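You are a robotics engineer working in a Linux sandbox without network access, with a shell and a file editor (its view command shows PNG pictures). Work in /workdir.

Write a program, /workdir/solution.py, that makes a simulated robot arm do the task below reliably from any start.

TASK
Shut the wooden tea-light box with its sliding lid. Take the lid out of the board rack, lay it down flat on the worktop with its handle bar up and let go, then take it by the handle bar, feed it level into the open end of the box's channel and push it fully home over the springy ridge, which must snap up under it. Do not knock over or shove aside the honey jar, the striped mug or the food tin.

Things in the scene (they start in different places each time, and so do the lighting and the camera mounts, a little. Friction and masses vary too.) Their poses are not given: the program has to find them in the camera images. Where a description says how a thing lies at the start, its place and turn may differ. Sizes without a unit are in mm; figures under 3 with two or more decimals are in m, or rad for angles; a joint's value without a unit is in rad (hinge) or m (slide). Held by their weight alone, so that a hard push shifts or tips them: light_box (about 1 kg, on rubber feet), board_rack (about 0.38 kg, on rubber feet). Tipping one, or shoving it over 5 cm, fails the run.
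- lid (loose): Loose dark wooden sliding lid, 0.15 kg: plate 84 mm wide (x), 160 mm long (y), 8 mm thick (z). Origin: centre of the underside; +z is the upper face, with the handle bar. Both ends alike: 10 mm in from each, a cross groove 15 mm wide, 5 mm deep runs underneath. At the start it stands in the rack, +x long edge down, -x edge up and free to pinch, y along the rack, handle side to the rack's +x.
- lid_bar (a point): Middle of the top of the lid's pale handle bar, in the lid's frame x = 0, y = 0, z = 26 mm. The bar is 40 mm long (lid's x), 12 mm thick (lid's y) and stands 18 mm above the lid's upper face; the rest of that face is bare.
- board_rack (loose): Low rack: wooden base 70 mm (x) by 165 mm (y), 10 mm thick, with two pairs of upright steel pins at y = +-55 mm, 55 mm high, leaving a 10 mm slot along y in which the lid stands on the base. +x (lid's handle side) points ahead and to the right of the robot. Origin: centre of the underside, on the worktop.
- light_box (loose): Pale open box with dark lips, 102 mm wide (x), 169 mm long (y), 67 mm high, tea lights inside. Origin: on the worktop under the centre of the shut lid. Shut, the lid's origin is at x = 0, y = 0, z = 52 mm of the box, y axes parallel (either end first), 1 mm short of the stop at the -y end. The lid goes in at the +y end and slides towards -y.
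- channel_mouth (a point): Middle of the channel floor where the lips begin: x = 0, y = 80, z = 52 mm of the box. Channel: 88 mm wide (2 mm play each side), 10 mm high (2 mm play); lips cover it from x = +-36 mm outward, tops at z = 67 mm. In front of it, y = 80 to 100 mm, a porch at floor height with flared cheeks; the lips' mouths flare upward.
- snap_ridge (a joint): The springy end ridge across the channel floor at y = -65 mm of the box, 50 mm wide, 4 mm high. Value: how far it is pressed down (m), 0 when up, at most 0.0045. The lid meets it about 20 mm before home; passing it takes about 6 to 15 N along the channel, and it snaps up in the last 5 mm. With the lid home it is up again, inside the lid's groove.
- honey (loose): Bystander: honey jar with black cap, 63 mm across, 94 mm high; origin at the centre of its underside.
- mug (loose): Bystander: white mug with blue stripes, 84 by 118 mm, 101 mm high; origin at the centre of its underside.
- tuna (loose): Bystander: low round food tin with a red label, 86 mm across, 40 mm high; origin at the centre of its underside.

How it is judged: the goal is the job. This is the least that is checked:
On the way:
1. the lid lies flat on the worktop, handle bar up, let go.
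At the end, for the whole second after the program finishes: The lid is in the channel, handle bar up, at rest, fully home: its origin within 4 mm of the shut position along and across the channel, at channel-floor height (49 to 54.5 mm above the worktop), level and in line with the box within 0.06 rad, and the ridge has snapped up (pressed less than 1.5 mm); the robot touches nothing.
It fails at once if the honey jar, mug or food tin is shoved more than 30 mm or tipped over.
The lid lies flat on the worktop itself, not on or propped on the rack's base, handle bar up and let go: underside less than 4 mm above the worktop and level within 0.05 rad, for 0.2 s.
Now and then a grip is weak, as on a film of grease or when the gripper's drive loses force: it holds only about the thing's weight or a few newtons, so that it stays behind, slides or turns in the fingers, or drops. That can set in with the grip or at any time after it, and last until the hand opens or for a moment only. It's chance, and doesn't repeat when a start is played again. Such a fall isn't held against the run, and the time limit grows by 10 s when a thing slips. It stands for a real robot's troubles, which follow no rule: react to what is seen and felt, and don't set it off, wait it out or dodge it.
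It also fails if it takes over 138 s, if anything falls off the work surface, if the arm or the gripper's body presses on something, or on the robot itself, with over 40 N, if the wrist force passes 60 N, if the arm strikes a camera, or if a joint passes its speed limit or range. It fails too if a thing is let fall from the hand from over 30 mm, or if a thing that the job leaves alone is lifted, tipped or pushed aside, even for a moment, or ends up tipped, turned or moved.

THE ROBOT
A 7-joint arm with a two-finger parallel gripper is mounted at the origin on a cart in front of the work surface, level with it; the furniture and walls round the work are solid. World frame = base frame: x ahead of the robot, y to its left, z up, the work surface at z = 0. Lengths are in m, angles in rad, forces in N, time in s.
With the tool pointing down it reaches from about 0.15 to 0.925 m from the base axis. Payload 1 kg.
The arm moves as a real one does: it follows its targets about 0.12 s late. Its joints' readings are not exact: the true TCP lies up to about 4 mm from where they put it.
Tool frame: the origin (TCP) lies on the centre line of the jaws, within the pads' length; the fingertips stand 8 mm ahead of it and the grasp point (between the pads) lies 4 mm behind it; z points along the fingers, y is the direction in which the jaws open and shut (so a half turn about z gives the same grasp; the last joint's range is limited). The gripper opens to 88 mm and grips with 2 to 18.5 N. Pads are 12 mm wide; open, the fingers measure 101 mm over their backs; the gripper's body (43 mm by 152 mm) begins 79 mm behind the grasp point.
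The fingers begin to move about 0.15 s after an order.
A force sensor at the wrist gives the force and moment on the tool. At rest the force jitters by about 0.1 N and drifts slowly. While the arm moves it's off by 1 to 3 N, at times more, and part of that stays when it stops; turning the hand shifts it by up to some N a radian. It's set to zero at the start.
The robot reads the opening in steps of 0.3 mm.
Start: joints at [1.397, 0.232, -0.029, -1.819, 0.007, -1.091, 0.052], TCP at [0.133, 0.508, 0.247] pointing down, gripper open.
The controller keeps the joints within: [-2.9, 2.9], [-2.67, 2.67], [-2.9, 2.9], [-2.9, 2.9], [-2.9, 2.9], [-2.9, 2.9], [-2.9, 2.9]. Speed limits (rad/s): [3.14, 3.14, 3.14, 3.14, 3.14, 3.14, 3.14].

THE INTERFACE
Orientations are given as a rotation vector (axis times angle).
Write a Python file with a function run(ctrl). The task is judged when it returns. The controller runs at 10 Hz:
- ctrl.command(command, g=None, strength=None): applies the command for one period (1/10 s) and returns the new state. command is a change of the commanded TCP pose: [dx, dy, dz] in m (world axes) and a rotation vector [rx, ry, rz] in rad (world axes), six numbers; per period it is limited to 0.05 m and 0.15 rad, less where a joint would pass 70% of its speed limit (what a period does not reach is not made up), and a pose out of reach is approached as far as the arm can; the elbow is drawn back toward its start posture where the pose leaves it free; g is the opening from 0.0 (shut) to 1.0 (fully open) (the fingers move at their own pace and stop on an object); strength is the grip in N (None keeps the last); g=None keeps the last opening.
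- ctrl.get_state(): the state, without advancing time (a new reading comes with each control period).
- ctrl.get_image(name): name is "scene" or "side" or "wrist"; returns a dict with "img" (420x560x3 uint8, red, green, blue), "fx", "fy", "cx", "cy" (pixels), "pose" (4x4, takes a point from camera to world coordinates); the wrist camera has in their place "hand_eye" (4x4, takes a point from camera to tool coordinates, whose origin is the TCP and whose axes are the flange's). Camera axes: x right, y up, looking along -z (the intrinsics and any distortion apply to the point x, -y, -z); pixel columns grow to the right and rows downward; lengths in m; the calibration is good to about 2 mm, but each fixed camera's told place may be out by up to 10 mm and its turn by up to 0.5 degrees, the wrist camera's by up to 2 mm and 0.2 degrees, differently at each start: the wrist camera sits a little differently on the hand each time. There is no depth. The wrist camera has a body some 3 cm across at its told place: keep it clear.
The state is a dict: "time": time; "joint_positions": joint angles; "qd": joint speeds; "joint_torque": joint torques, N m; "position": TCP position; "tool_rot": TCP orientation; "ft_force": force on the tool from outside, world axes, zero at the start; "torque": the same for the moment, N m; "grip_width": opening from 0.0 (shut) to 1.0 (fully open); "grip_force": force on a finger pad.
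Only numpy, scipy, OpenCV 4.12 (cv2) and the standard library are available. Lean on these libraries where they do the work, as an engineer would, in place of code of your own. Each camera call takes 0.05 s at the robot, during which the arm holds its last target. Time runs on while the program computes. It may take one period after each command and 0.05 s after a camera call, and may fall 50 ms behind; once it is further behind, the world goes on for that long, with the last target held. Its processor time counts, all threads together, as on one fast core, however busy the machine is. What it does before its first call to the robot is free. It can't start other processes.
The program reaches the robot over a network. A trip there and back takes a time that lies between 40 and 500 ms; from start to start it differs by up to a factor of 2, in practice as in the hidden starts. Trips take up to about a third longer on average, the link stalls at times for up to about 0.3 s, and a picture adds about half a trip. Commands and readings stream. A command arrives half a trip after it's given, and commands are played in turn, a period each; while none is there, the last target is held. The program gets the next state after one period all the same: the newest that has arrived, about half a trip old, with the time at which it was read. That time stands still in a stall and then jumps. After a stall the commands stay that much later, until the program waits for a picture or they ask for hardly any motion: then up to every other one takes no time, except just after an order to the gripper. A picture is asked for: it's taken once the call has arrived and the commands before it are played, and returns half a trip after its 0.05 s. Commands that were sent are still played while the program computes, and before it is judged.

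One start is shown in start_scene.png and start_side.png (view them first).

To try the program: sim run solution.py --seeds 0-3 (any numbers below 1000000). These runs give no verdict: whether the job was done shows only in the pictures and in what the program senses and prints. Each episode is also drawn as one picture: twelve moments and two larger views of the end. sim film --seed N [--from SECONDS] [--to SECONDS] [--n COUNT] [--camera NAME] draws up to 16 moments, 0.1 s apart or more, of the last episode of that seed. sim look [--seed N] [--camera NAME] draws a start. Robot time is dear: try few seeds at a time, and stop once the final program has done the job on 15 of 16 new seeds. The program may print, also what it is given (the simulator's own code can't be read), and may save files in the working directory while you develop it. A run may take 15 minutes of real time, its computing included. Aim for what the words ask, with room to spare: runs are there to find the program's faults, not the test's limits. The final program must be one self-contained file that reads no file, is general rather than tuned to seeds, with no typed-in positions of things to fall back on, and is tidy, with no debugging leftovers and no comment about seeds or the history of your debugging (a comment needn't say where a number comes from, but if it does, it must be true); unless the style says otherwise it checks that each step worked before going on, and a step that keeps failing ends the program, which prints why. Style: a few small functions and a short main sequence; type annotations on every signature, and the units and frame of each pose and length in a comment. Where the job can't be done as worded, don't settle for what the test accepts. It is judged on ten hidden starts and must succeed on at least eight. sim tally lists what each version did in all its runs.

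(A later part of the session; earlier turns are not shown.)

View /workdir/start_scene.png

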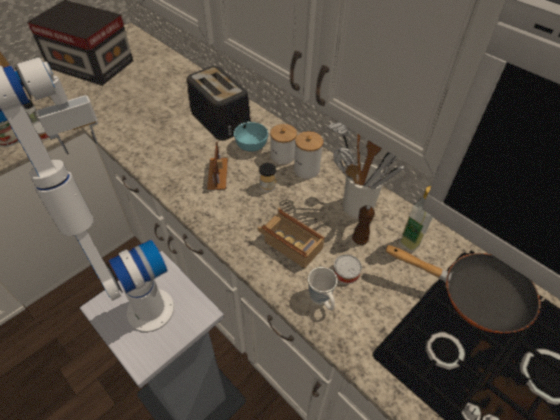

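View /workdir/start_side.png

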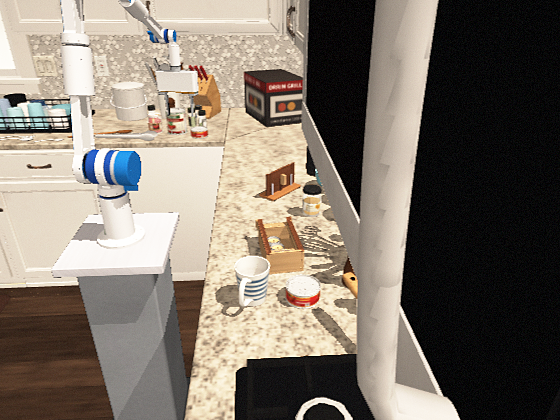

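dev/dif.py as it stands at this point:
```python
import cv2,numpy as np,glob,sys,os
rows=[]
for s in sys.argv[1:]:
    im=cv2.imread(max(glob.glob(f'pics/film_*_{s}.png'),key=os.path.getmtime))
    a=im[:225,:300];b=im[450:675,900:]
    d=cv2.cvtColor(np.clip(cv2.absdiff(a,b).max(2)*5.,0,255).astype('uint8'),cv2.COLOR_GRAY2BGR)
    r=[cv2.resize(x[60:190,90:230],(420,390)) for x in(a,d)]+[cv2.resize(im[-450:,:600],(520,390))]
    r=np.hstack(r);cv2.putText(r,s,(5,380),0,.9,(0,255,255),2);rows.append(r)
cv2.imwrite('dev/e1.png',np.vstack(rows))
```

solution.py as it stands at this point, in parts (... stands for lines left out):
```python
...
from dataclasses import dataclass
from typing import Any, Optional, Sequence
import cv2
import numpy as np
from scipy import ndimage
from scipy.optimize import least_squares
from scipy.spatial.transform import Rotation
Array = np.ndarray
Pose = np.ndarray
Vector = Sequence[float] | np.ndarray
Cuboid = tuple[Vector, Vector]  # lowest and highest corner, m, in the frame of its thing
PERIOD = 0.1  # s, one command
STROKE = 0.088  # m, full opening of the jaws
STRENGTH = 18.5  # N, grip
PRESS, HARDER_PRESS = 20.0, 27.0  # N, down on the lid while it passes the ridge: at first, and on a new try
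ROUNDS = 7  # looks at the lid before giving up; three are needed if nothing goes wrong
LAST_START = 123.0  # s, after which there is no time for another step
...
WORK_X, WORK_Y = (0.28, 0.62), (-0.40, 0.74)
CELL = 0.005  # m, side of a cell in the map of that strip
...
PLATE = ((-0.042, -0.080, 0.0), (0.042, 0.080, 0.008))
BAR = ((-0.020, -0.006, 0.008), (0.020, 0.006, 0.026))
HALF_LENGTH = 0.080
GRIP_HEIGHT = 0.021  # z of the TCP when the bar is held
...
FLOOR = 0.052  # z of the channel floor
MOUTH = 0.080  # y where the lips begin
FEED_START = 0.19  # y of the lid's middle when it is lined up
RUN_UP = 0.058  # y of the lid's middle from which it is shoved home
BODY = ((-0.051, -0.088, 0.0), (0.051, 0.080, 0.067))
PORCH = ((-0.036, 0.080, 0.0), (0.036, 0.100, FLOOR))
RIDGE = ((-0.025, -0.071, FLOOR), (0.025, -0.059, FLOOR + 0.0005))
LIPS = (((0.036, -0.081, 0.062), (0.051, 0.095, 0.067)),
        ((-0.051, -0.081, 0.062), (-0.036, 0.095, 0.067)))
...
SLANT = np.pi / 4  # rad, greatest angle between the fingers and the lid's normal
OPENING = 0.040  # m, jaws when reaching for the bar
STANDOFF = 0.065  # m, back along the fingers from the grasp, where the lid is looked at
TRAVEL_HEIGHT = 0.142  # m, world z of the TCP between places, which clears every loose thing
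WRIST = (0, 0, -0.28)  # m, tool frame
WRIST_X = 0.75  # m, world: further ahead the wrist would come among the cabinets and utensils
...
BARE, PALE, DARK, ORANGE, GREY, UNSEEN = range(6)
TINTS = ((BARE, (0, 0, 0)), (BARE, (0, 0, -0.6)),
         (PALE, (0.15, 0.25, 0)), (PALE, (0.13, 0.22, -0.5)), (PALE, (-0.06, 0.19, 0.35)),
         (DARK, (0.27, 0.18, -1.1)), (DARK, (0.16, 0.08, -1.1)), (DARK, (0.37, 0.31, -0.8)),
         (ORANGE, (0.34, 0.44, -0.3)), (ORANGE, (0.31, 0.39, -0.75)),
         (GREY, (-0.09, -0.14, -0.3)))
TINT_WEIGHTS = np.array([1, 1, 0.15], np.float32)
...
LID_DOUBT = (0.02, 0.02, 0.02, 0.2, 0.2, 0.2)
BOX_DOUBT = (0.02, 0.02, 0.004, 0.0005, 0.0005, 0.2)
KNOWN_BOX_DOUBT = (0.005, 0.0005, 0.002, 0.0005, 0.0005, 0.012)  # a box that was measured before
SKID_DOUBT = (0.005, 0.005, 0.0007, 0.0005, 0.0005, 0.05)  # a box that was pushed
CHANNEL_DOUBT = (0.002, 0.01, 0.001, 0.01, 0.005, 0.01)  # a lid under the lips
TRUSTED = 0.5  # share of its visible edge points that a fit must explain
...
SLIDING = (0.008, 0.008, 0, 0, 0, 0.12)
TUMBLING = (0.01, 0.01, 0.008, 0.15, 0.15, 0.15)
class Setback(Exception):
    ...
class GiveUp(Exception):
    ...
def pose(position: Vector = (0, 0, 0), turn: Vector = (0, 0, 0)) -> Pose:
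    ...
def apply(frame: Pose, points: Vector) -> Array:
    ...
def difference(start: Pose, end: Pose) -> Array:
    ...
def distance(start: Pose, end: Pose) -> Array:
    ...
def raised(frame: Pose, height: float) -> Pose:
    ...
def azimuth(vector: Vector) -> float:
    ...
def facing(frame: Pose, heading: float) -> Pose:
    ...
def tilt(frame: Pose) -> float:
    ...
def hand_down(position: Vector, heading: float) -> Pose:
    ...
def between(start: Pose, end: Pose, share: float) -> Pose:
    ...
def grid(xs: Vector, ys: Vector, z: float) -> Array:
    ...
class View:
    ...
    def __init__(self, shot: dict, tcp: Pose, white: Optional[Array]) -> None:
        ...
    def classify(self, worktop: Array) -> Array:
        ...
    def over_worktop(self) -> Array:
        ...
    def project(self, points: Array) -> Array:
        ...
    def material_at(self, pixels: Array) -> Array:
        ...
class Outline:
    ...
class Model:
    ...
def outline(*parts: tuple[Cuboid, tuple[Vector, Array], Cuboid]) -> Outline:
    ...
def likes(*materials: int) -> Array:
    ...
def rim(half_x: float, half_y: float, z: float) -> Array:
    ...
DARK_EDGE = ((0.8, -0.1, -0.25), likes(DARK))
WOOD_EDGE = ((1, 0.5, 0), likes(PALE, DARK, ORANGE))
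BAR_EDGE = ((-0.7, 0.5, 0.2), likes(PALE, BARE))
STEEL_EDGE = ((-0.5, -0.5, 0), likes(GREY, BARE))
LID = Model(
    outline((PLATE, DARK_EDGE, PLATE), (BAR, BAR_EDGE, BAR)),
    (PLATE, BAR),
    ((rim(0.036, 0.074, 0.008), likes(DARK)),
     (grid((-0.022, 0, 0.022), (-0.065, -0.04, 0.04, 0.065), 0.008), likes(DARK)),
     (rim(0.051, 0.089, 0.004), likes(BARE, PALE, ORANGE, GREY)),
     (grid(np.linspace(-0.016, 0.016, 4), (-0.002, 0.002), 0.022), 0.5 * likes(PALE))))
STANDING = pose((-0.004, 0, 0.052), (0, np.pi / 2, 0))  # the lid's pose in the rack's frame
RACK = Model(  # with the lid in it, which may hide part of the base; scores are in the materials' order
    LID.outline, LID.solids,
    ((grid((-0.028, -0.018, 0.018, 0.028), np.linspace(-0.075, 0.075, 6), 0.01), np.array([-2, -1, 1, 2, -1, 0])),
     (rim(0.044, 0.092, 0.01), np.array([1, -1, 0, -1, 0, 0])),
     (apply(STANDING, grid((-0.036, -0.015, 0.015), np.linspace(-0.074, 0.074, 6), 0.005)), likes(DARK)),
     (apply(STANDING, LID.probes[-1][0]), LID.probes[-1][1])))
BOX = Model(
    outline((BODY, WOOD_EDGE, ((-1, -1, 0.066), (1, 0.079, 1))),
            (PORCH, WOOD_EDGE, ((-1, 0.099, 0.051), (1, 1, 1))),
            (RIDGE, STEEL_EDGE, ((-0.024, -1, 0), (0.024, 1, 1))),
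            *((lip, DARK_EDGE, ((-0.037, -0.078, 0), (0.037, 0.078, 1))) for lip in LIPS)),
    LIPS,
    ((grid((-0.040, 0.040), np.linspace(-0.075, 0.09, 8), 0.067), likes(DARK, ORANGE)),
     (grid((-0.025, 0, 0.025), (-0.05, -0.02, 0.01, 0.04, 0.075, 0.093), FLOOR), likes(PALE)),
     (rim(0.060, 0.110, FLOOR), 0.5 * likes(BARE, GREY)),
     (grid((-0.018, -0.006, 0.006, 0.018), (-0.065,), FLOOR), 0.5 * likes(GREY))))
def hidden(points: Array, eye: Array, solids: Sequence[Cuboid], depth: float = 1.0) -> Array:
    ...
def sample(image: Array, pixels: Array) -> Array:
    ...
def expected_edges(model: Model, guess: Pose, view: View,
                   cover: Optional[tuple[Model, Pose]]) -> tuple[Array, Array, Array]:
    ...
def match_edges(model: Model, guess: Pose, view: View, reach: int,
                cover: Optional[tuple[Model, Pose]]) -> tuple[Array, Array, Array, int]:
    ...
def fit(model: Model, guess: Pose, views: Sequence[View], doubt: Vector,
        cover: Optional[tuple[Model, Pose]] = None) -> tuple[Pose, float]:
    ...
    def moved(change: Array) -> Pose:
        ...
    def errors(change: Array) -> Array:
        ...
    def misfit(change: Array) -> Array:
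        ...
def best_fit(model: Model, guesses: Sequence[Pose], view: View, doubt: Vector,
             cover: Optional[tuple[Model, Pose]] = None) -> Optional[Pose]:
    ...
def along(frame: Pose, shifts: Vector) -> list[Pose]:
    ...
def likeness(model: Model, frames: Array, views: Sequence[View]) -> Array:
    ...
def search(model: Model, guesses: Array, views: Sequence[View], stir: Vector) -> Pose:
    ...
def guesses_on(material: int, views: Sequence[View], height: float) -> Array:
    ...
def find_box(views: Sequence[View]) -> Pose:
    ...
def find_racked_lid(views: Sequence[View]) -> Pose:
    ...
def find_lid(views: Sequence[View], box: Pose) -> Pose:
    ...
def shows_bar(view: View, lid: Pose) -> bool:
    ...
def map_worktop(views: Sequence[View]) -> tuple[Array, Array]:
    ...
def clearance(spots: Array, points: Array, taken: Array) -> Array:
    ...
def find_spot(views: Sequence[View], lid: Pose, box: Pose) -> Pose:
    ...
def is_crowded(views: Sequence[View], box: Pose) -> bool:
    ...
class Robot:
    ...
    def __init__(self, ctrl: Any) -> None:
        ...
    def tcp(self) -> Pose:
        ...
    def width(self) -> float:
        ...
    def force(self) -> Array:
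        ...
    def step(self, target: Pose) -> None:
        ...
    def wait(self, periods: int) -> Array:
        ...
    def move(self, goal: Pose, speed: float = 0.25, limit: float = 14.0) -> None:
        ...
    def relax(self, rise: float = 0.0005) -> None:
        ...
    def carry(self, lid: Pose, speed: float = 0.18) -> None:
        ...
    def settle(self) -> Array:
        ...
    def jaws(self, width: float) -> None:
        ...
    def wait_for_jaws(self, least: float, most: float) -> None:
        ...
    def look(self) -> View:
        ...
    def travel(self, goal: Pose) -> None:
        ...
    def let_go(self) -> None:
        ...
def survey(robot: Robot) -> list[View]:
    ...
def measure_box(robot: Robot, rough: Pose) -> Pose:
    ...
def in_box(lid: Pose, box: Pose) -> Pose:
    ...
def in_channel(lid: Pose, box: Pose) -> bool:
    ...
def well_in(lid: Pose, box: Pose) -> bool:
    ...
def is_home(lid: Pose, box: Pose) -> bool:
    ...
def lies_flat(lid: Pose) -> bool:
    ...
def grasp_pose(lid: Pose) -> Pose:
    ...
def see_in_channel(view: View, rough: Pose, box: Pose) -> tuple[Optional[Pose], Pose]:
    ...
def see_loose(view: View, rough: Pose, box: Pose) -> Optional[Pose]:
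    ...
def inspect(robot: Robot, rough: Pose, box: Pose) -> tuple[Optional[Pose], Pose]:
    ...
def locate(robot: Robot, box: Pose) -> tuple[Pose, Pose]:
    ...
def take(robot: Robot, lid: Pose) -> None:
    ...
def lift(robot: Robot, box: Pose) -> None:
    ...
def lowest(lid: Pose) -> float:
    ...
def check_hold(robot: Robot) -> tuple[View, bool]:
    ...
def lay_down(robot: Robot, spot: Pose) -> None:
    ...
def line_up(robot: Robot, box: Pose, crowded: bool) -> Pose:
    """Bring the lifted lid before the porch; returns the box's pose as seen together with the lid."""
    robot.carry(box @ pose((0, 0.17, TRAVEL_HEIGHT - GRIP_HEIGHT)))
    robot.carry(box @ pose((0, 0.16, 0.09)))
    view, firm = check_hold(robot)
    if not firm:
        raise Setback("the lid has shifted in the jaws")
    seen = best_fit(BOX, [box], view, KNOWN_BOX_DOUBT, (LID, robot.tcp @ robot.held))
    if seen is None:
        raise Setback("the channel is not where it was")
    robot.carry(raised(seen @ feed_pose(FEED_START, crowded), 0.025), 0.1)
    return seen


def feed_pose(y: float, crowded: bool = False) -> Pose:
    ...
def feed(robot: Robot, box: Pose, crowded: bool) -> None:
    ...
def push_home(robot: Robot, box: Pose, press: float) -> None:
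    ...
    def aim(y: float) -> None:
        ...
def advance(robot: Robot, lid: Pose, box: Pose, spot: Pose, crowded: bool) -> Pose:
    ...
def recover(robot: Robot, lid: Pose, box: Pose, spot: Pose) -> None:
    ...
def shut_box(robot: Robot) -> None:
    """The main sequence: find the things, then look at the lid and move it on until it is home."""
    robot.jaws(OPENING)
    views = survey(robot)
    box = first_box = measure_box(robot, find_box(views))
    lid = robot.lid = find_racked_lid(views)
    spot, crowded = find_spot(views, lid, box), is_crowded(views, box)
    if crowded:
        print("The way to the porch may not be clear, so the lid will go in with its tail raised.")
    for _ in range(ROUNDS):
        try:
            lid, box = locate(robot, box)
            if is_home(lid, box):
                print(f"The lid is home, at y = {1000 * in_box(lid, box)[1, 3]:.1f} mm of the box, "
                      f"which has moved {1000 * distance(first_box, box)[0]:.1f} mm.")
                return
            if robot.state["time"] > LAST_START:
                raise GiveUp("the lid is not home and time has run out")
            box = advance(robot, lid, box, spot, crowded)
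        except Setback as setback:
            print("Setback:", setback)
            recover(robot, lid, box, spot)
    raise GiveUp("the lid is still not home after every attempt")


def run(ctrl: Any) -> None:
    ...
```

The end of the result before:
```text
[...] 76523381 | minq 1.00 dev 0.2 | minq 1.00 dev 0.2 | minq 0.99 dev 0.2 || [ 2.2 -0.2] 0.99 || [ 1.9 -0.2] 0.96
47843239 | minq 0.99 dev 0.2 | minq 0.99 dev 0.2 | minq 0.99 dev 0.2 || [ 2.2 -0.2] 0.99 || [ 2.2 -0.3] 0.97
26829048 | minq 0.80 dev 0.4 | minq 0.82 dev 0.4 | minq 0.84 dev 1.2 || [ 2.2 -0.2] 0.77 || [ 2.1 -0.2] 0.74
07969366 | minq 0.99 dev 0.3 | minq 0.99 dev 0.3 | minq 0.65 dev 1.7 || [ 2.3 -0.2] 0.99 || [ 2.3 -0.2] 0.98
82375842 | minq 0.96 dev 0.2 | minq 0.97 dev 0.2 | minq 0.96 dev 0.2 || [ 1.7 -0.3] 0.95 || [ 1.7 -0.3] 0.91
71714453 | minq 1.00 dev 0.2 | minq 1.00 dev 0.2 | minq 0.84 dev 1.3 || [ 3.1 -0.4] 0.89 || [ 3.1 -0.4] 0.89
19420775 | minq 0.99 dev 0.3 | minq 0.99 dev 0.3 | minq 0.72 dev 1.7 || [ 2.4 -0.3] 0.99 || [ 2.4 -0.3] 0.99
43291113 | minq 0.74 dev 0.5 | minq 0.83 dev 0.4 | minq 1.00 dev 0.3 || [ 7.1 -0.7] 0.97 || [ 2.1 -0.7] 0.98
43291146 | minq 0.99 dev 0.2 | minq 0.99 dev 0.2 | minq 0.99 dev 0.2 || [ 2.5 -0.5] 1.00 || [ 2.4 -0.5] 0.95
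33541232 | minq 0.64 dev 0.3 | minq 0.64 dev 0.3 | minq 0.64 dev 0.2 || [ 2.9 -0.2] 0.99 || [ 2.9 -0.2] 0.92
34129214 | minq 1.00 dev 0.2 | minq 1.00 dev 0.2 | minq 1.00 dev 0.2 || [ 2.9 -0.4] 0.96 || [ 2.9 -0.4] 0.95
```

```bash
cd /workdir && python3 - <<'E'
s=open('solution.py').read()
a='''    seen = best_fit(BOX, [box], view, KNOWN_BOX_DOUBT, (LID, robot.tcp @ robot.held))
'''
assert a in s
s=s.replace(a,'''    guesses = [box @ pose((aside, 0, 0)) for aside in (0, -0.002, 0.002)]
    seen = best_fit(BOX, guesses, view, KNOWN_BOX_DOUBT, (LID, robot.tcp @ robot.held))
''')
s=s.replace('''which has moved {1000 * distance(first_box, box)[0]:.1f} mm."''','''which has moved about {1000 * distance(first_box, box)[0]:.0f} mm."''')
open('solution.py','w').write(s)
E
python3 -m pyflakes solution.py; awk 'length>120' solution.py; diff dev/v16.py solution.py; sim run solution.py --seeds 2000-2003 | grep -v drawn; sim tally | tail -1; python3 dev/dif.py 2000 2001 2002 2003
```

View /workdir/dev/e1.png

```text
488a489,495
> def is_crowded(views: Sequence[View], box: Pose) -> bool:
>     """Whether something stands, or may stand unseen, where the tail of a level lid would pass."""
>     lane = grid(np.linspace(-0.042, 0.042, 9), np.linspace(0.15, FEED_START + HALF_LENGTH, 13), 0)  # m, box frame
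>     things, unknown = map_worktop(views)
>     return bool(clearance(box[None], lane, things | unknown)[0] < 0.018)
> 
> 
660c667,668
<     grasp = lid @ pose((0, 0, GRIP_HEIGHT), (0, lean, 0)) @ pose(turn=(np.pi, 0, 0))
---
>     up_the_bar = 0.005 * lid[2, 0]  # m, lid x: keeps the body of the slanted hand above the jar
>     grasp = lid @ pose((up_the_bar, 0, GRIP_HEIGHT), (0, lean, 0)) @ pose(turn=(np.pi, 0, 0))
768c776
< def line_up(robot: Robot, box: Pose) -> Pose:
---
> def line_up(robot: Robot, box: Pose, crowded: bool) -> Pose:
775c783,784
<     seen = best_fit(BOX, [box], view, KNOWN_BOX_DOUBT, (LID, robot.tcp @ robot.held))
---
>     guesses = [box @ pose((aside, 0, 0)) for aside in (0, -0.002, 0.002)]
>     seen = best_fit(BOX, guesses, view, KNOWN_BOX_DOUBT, (LID, robot.tcp @ robot.held))
778c787
<     robot.carry(seen @ pose((0, FEED_START, 0.085)), 0.1)
---
>     robot.carry(raised(seen @ feed_pose(FEED_START, crowded), 0.025), 0.1)
782,783c791,792
< def feed_pose(y: float) -> Pose:
<     """The lid's pose in the box frame when its middle is at `y` (m).
---
> def feed_pose(y: float, crowded: bool = False) -> Pose:
>     """The lid's pose in the box frame when it is `y` (m) short of home, midway in the channel's play.
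785c794,795
<     It is level from the lips on; before that its tail is raised a little, to pass over the rack's pins.
---
>     It is level unless the way is `crowded`. Then its tail is raised: above the jar while its front is
>     over the porch, and after that within the play, which is enough to pass over the rack's pins.
788,789c798,801
<     pitch = np.interp(front, (MOUTH, MOUTH + 0.012), (0, 0.09))
<     return pose((0, front, FLOOR + 0.001), (pitch, 0, 0)) @ pose((0, HALF_LENGTH, 0))
---
>     pitch = np.interp(front, (-0.01, 0, 0.04, 0.065, 0.078, 0.09), (0, 0.016, 0.031, 0.06, 0.09, 0.28)) * crowded
>     covered = max(MOUTH - front, 0)  # m of the lid under the lips
>     height = FLOOR + 0.0008 + 0.28 * max(front - 0.09, 0)  # it comes down onto the porch, clear of its edge
>     return pose((0, front + covered / 2, height), (pitch, 0, 0)) @ pose((0, HALF_LENGTH - covered / 2, 0))
792c804
< def feed(robot: Robot, box: Pose) -> None:
---
> def feed(robot: Robot, box: Pose, crowded: bool) -> None:
795c807
<     robot.carry(box @ feed_pose(y), 0.04)
---
>     robot.carry(box @ feed_pose(y, crowded), 0.04)
801c813
<         robot.step(box @ feed_pose(y) @ np.linalg.inv(robot.held))
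---
>         robot.step(box @ feed_pose(y, crowded) @ np.linalg.inv(robot.held))
830c842
< def advance(robot: Robot, lid: Pose, box: Pose, spot: Pose) -> Pose:
---
> def advance(robot: Robot, lid: Pose, box: Pose, spot: Pose, crowded: bool) -> Pose:
834c846
<         feed(robot, box)
---
>         feed(robot, box, crowded)
838,839c850,851
<         box = line_up(robot, box)
<         feed(robot, box)
---
>         box = line_up(robot, box, crowded)
>         feed(robot, box, crowded)
868c880,882
<     spot = find_spot(views, lid, box)
---
>     spot, crowded = find_spot(views, lid, box), is_crowded(views, box)
>     if crowded:
>         print("The way to the porch may not be clear, so the lid will go in with its tail raised.")
874c888
<                       f"which has moved {1000 * distance(first_box, box)[0]:.1f} mm.")
---
>                       f"which has moved about {1000 * distance(first_box, box)[0]:.0f} mm.")
878c892
<             box = advance(robot, lid, box, spot)
---
>             box = advance(robot, lid, box, spot, crowded)
seed 2000: ran (74.06 s, 1.14 s of it while the program computed)
  peaks (forces smoothed over 0.04 s; joint_speed as a share of its limit): {'wrist_N': 21.83, 'joint_speed': 0.49}
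  printed:
    The lid is home, at y = -1.1 mm of the box, which has moved about 1 mm.
seed 2001: ran (75.44 s, 1.18 s of it while the program computed)
  peaks (forces smoothed over 0.04 s; joint_speed as a share of its limit): {'wrist_N': 26.92, 'joint_speed': 0.46}
  printed:
    The lid is home, at y = -1.7 mm of the box, which has moved about 1 mm.
seed 2002: ran (72.35 s, 1.17 s of it while the program computed)
  peaks (forces smoothed over 0.04 s; joint_speed as a share of its limit): {'wrist_N': 20.0, 'joint_speed': 0.53}
  printed:
    The way to the porch may not be clear, so the lid will go in with its tail raised.
    The lid is home, at y = -1.1 mm of the box, which has moved about 2 mm.
seed 2003: ran (76.64 s, 1.18 s of it while the program computed)
  peaks (forces smoothed over 0.04 s; joint_speed as a share of its limit): {'wrist_N': 25.08, 'joint_speed': 0.68}
  printed:
    The way to the porch may not be clear, so the lid will go in with its tail raised.
    The lid is home, at y = -1.8 mm of the box, which has moved about 1 mm.
4 run
version 18, solution.py as it stands: 4 runs, on seeds 2000-2003; peak wrist force 27 N, highest fall 0 mm, largest shift of a thing to be left alone 0 mm
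```

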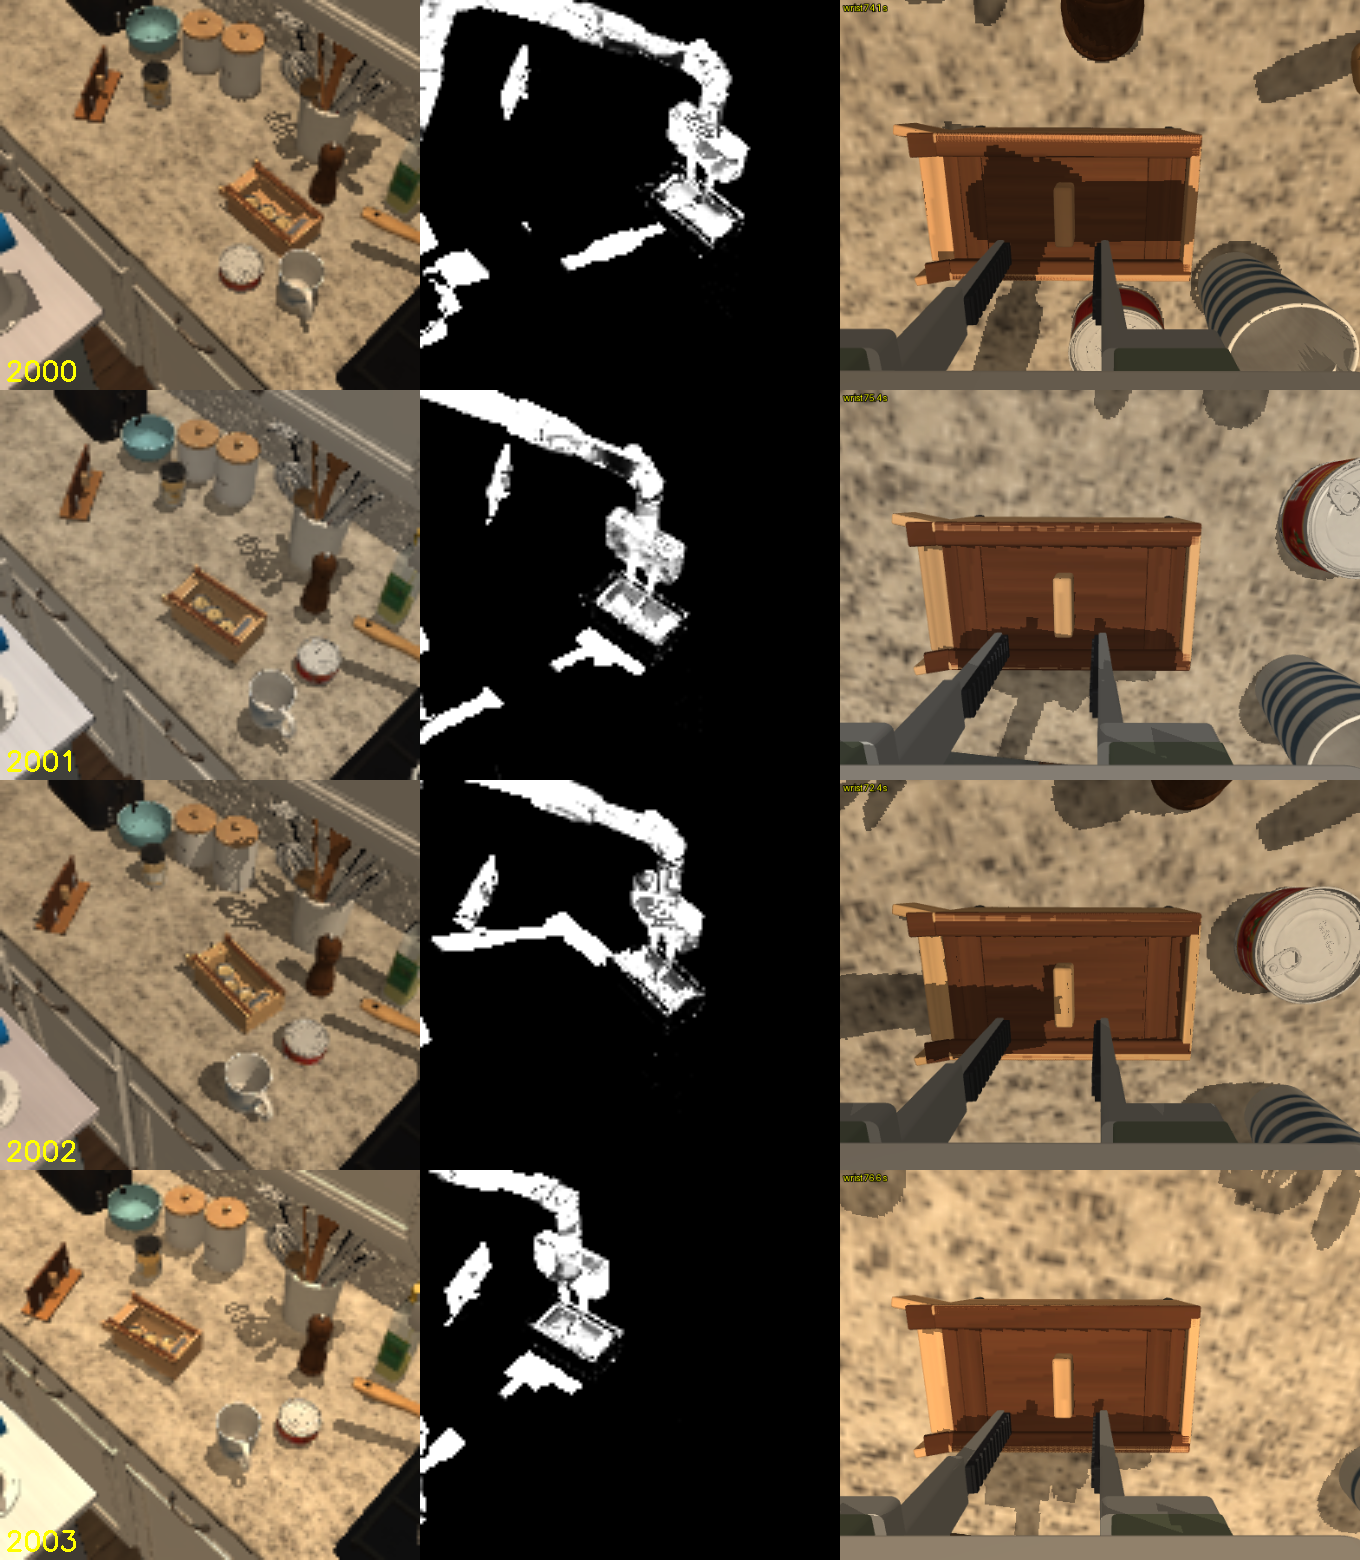

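```bash
cd /workdir && sim run solution.py --seeds 2004-2007 | grep -v drawn; sim tally | tail -1; python3 dev/dif.py 2004 2005 2006 2007
```

View /workdir/dev/e1.png

```text
seed 2004: ran (71.61 s, 1.13 s of it while the program computed)
  peaks (forces smoothed over 0.04 s; joint_speed as a share of its limit): {'wrist_N': 28.01, 'joint_speed': 0.49}
  printed:
    The lid is home, at y = -1.3 mm of the box, which has moved about 0 mm.
seed 2005: ran (75.99 s, 1.17 s of it while the program computed)
  peaks (forces smoothed over 0.04 s; joint_speed as a share of its limit): {'wrist_N': 27.71, 'joint_speed': 0.56}
  printed:
    The lid is home, at y = -1.5 mm of the box, which has moved about 0 mm.
seed 2006: ran (75.49 s, 1.21 s of it while the program computed)
  peaks (forces smoothed over 0.04 s; joint_speed as a share of its limit): {'wrist_N': 21.0, 'joint_speed': 0.49}
  printed:
    The lid is home, at y = -1.6 mm of the box, which has moved about 2 mm.
seed 2007: ran (85.83 s, 1.27 s of it while the program computed)
  peaks (forces smoothed over 0.04 s; joint_speed as a share of its limit): {'wrist_N': 21.88, 'joint_speed': 0.53}
  printed:
    The lid is home, at y = -1.4 mm of the box, which has moved about 1 mm.
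4 run
version 18, solution.py as it stands: 8 runs, on seeds 2000-2007; peak wrist force 28 N, highest fall 0 mm, largest shift of a thing to be left alone 0 mm
```

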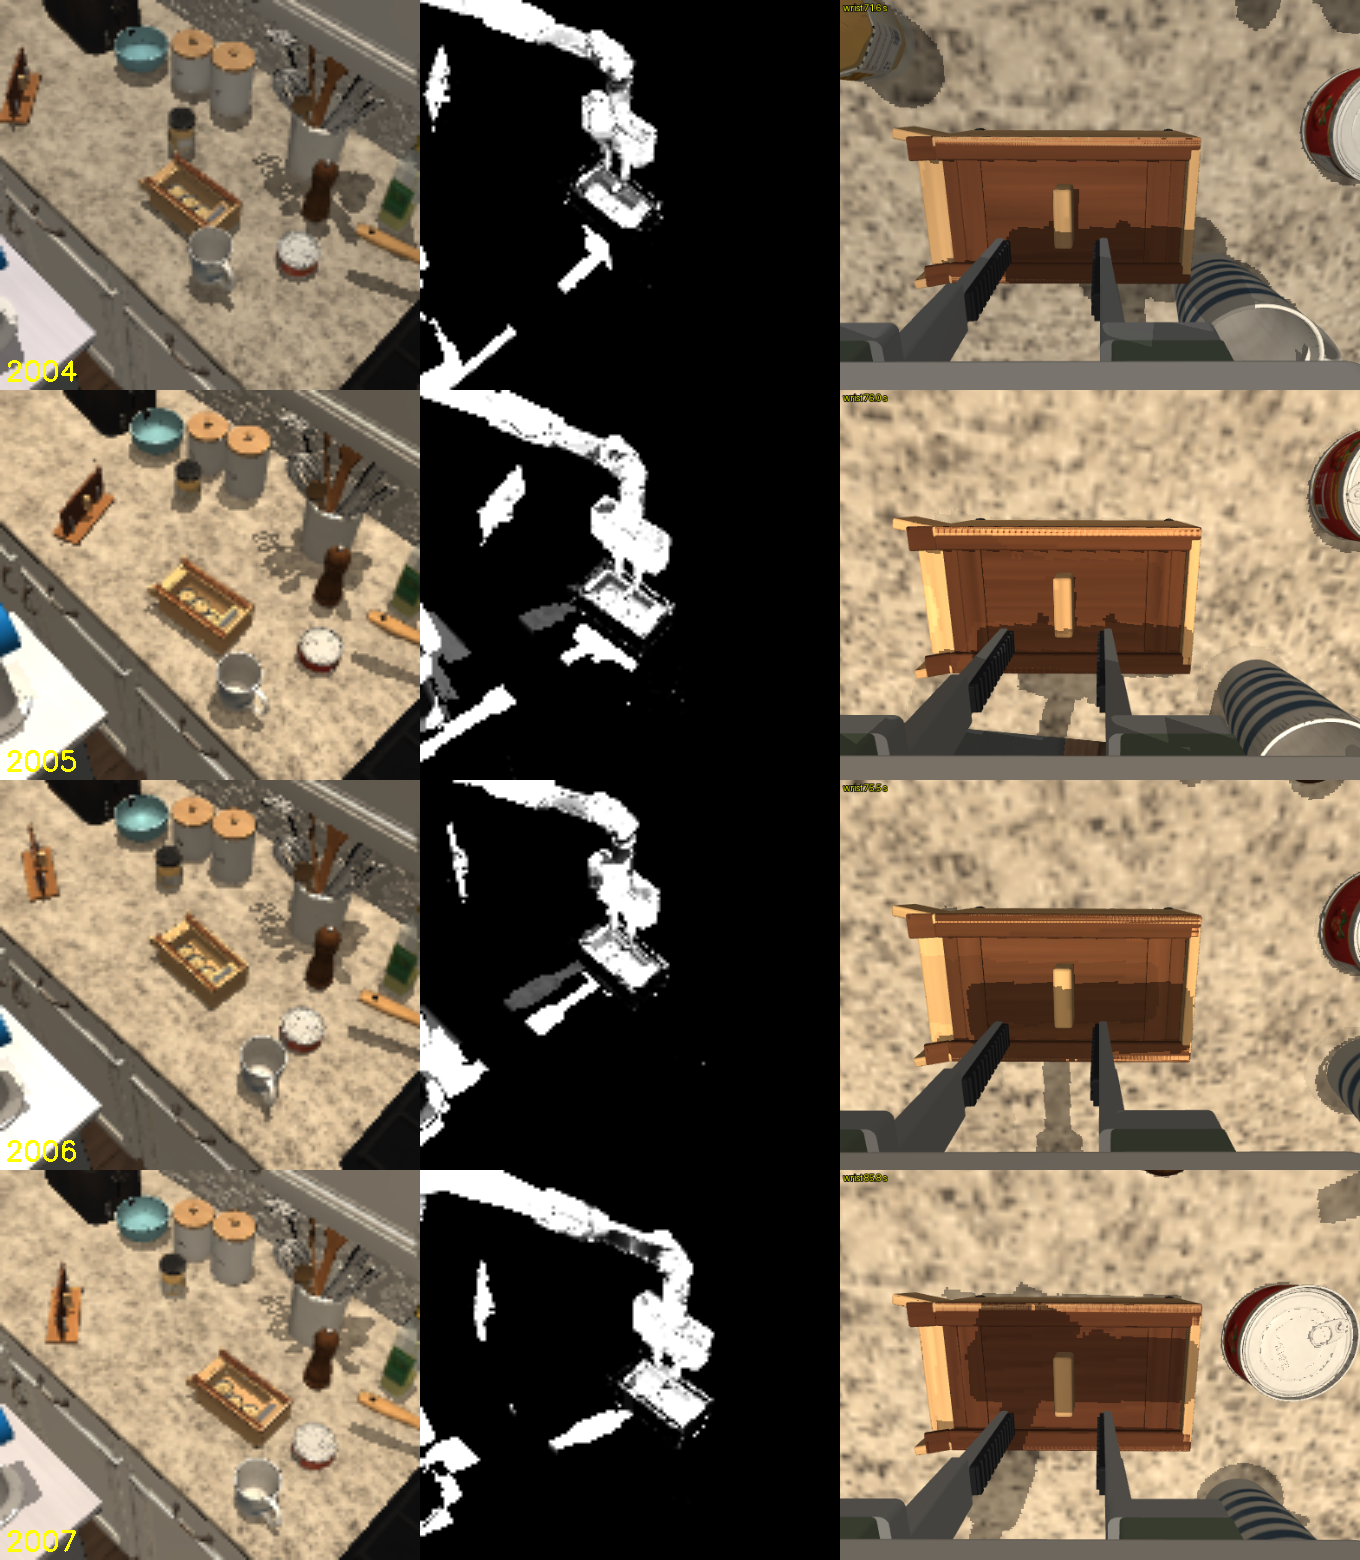

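```bash
cd /workdir && sim run solution.py --seeds 2008-2011 | grep -v drawn; sim tally | tail -1; python3 dev/dif.py 2008 2009 2010 2011
```

View /workdir/dev/e1.png

```text
seed 2008: ran (69.11 s, 1.13 s of it while the program computed)
  peaks (forces smoothed over 0.04 s; joint_speed as a share of its limit): {'wrist_N': 22.79, 'joint_speed': 0.46}
  printed:
    The lid is home, at y = -0.8 mm of the box, which has moved about 1 mm.
seed 2009: ran (76.91 s, 1.11 s of it while the program computed)
  peaks (forces smoothed over 0.04 s; joint_speed as a share of its limit): {'wrist_N': 23.79, 'joint_speed': 0.49}
  printed:
    The lid is home, at y = -1.0 mm of the box, which has moved about 1 mm.
seed 2010: ran (79.04 s, 1.14 s of it while the program computed)
  peaks (forces smoothed over 0.04 s; joint_speed as a share of its limit): {'wrist_N': 21.05, 'joint_speed': 0.5}
  printed:
    The lid is home, at y = -1.5 mm of the box, which has moved about 1 mm.
seed 2011: ran (71.31 s, 1.16 s of it while the program computed)
  peaks (forces smoothed over 0.04 s; joint_speed as a share of its limit): {'wrist_N': 21.72, 'joint_speed': 0.51}
  printed:
    The lid is home, at y = -1.4 mm of the box, which has moved about 2 mm.
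4 run
version 18, solution.py as it stands: 12 runs, on seeds 2000-2011; peak wrist force 28 N, highest fall 0 mm, largest shift of a thing to be left alone 0 mm
```

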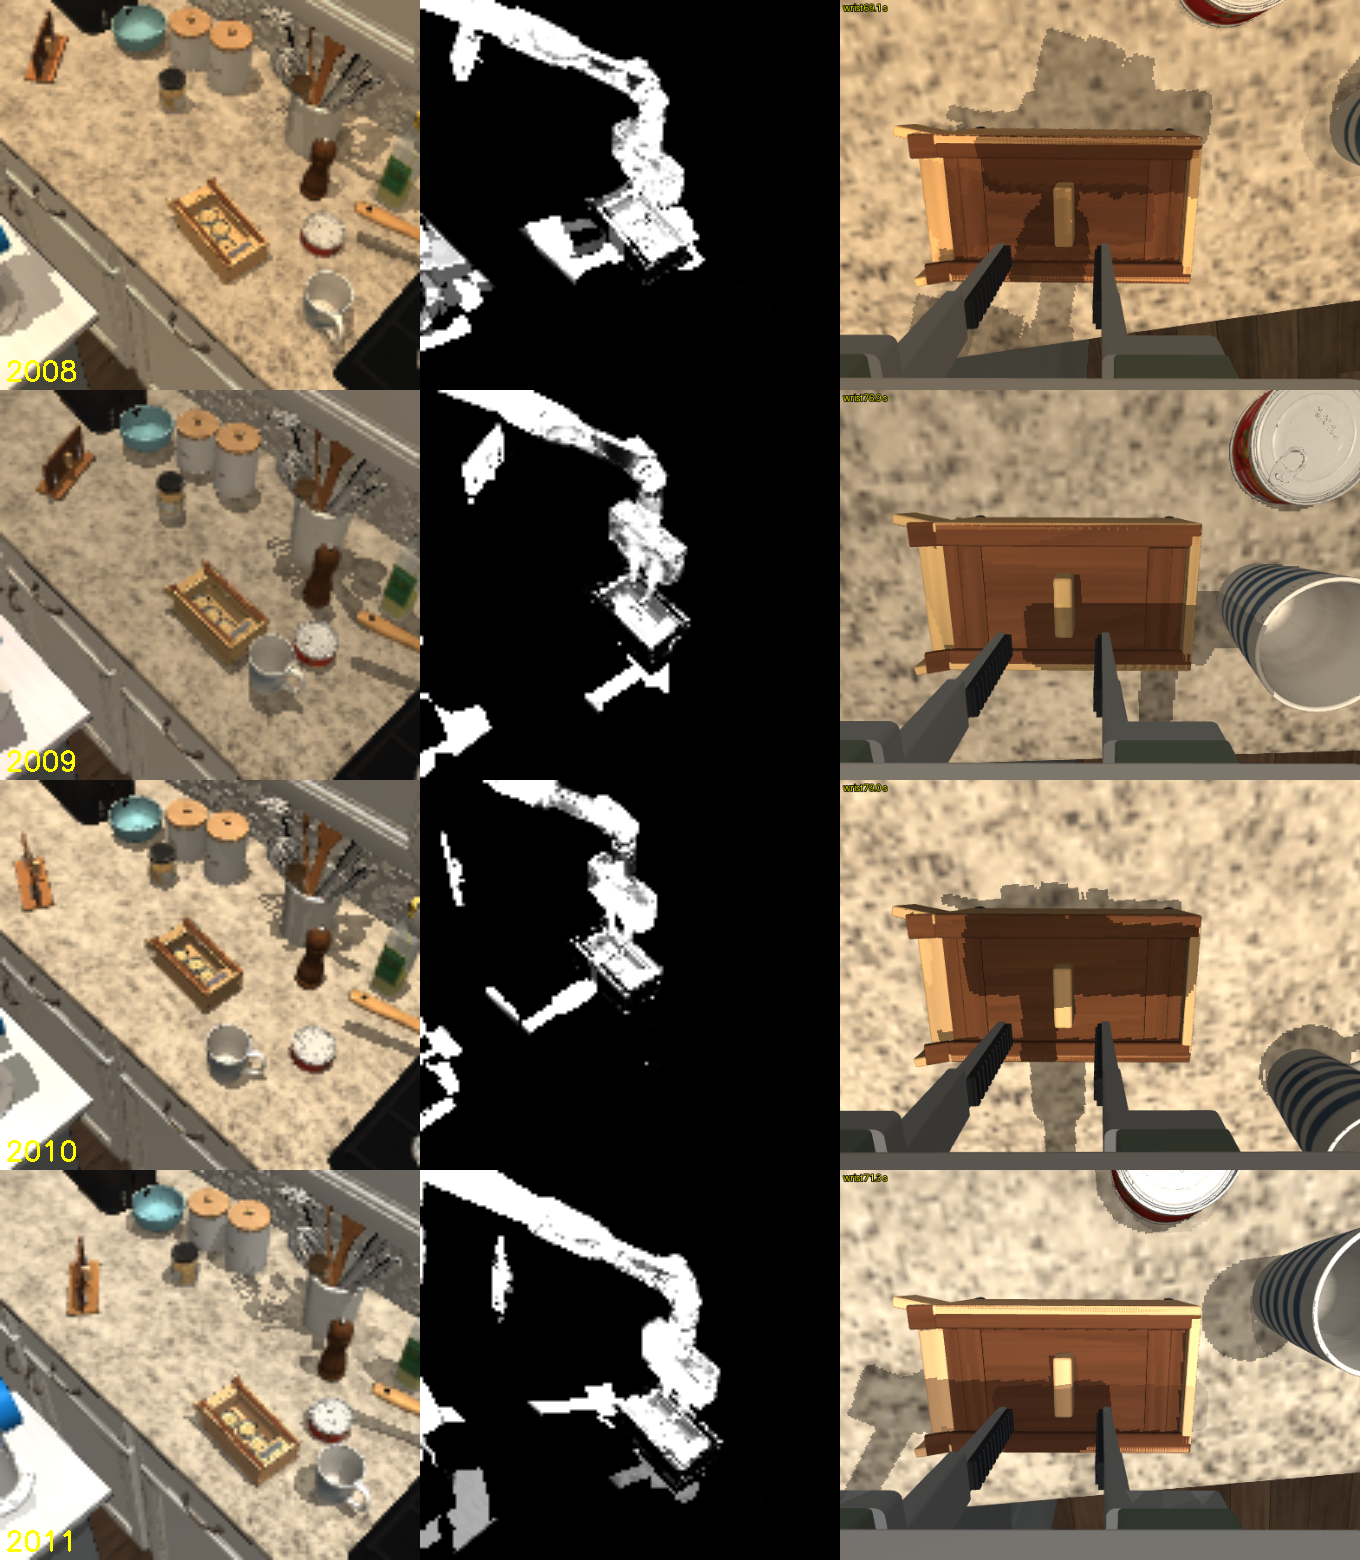

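```bash
cd /workdir && sim run solution.py --seeds 2012-2015 | grep -v drawn; sim tally | tail -1; python3 dev/dif.py 2012 2013 2014 2015; grep -n -i "seed\|debug\|open(\|pickle" solution.py
```

View /workdir/dev/e1.png

```text
seed 2012: ran (77.28 s, 1.14 s of it while the program computed)
  peaks (forces smoothed over 0.04 s; joint_speed as a share of its limit): {'wrist_N': 19.83, 'joint_speed': 0.48}
  printed:
    The lid is home, at y = -1.2 mm of the box, which has moved about 0 mm.
seed 2013: ran (74.45 s, 1.26 s of it while the program computed)
  peaks (forces smoothed over 0.04 s; joint_speed as a share of its limit): {'wrist_N': 24.28, 'joint_speed': 0.49}
  printed:
    The lid is home, at y = -1.5 mm of the box, which has moved about 6 mm.
seed 2014: ran (79.18 s, 1.17 s of it while the program computed)
  peaks (forces smoothed over 0.04 s; joint_speed as a share of its limit): {'wrist_N': 20.62, 'joint_speed': 0.51}
  printed:
    The lid is home, at y = -1.2 mm of the box, which has moved about 1 mm.
seed 2015: ran (76.64 s, 1.13 s of it while the program computed)
  peaks (forces smoothed over 0.04 s; joint_speed as a share of its limit): {'wrist_N': 25.51, 'joint_speed': 0.56}
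  printed:
    The lid is home, at y = -1.2 mm of the box, which has moved about 1 mm.
4 run
version 18, solution.py as it stands: 16 runs, on seeds 2000-2015; peak wrist force 28 N, highest fall 0 mm, largest shift of a thing to be left alone 0 mm
```

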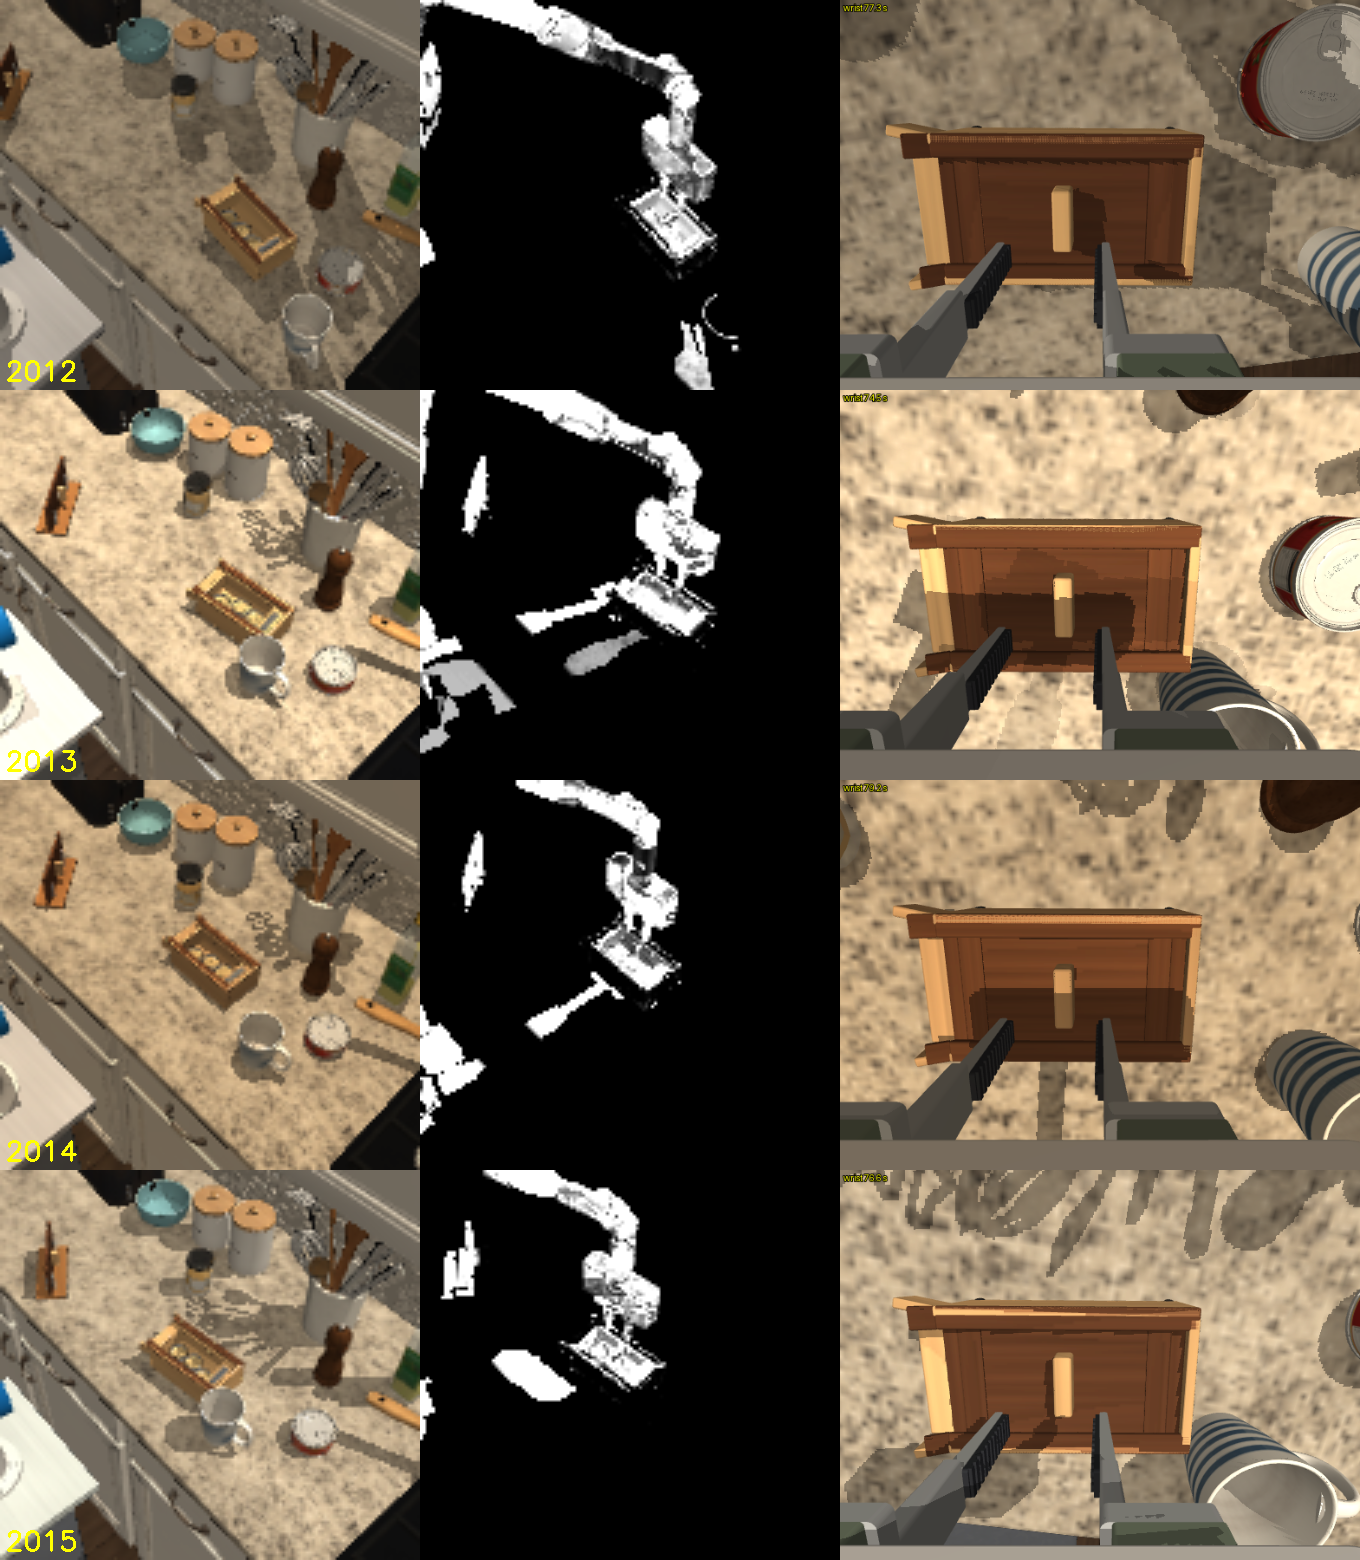

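```bash
cd /workdir && f=$(sim film --seed 2012 --n 2 --camera side | awk '{print $2}') && python3 -c "
import cv2,numpy as np
im=cv2.imread('$f');a,b=im[:450,:600],im[:450,600:]
d=np.clip(cv2.absdiff(a,b)*5.,0,255).astype('u1')
cv2.imwrite('dev/e1.png',np.hstack([cv2.resize(x[200:420,190:390],None,fx=2.5,fy=2.5) for x in(a,b,d)]))"
```

View /workdir/dev/e1.png

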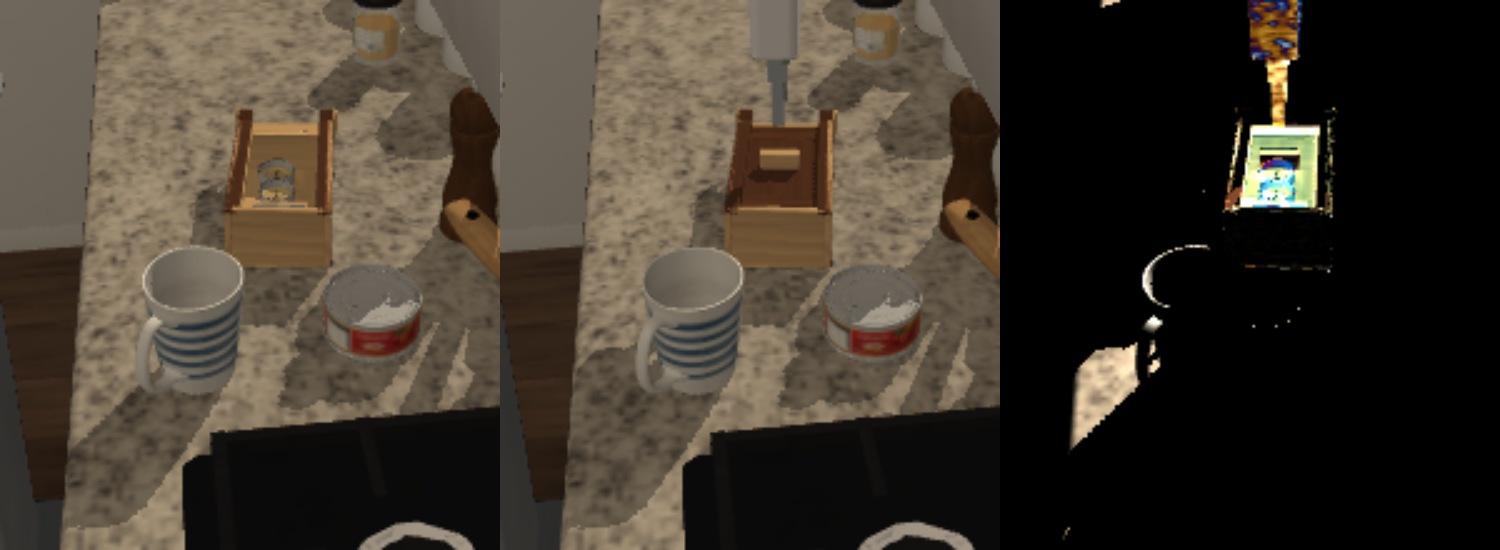

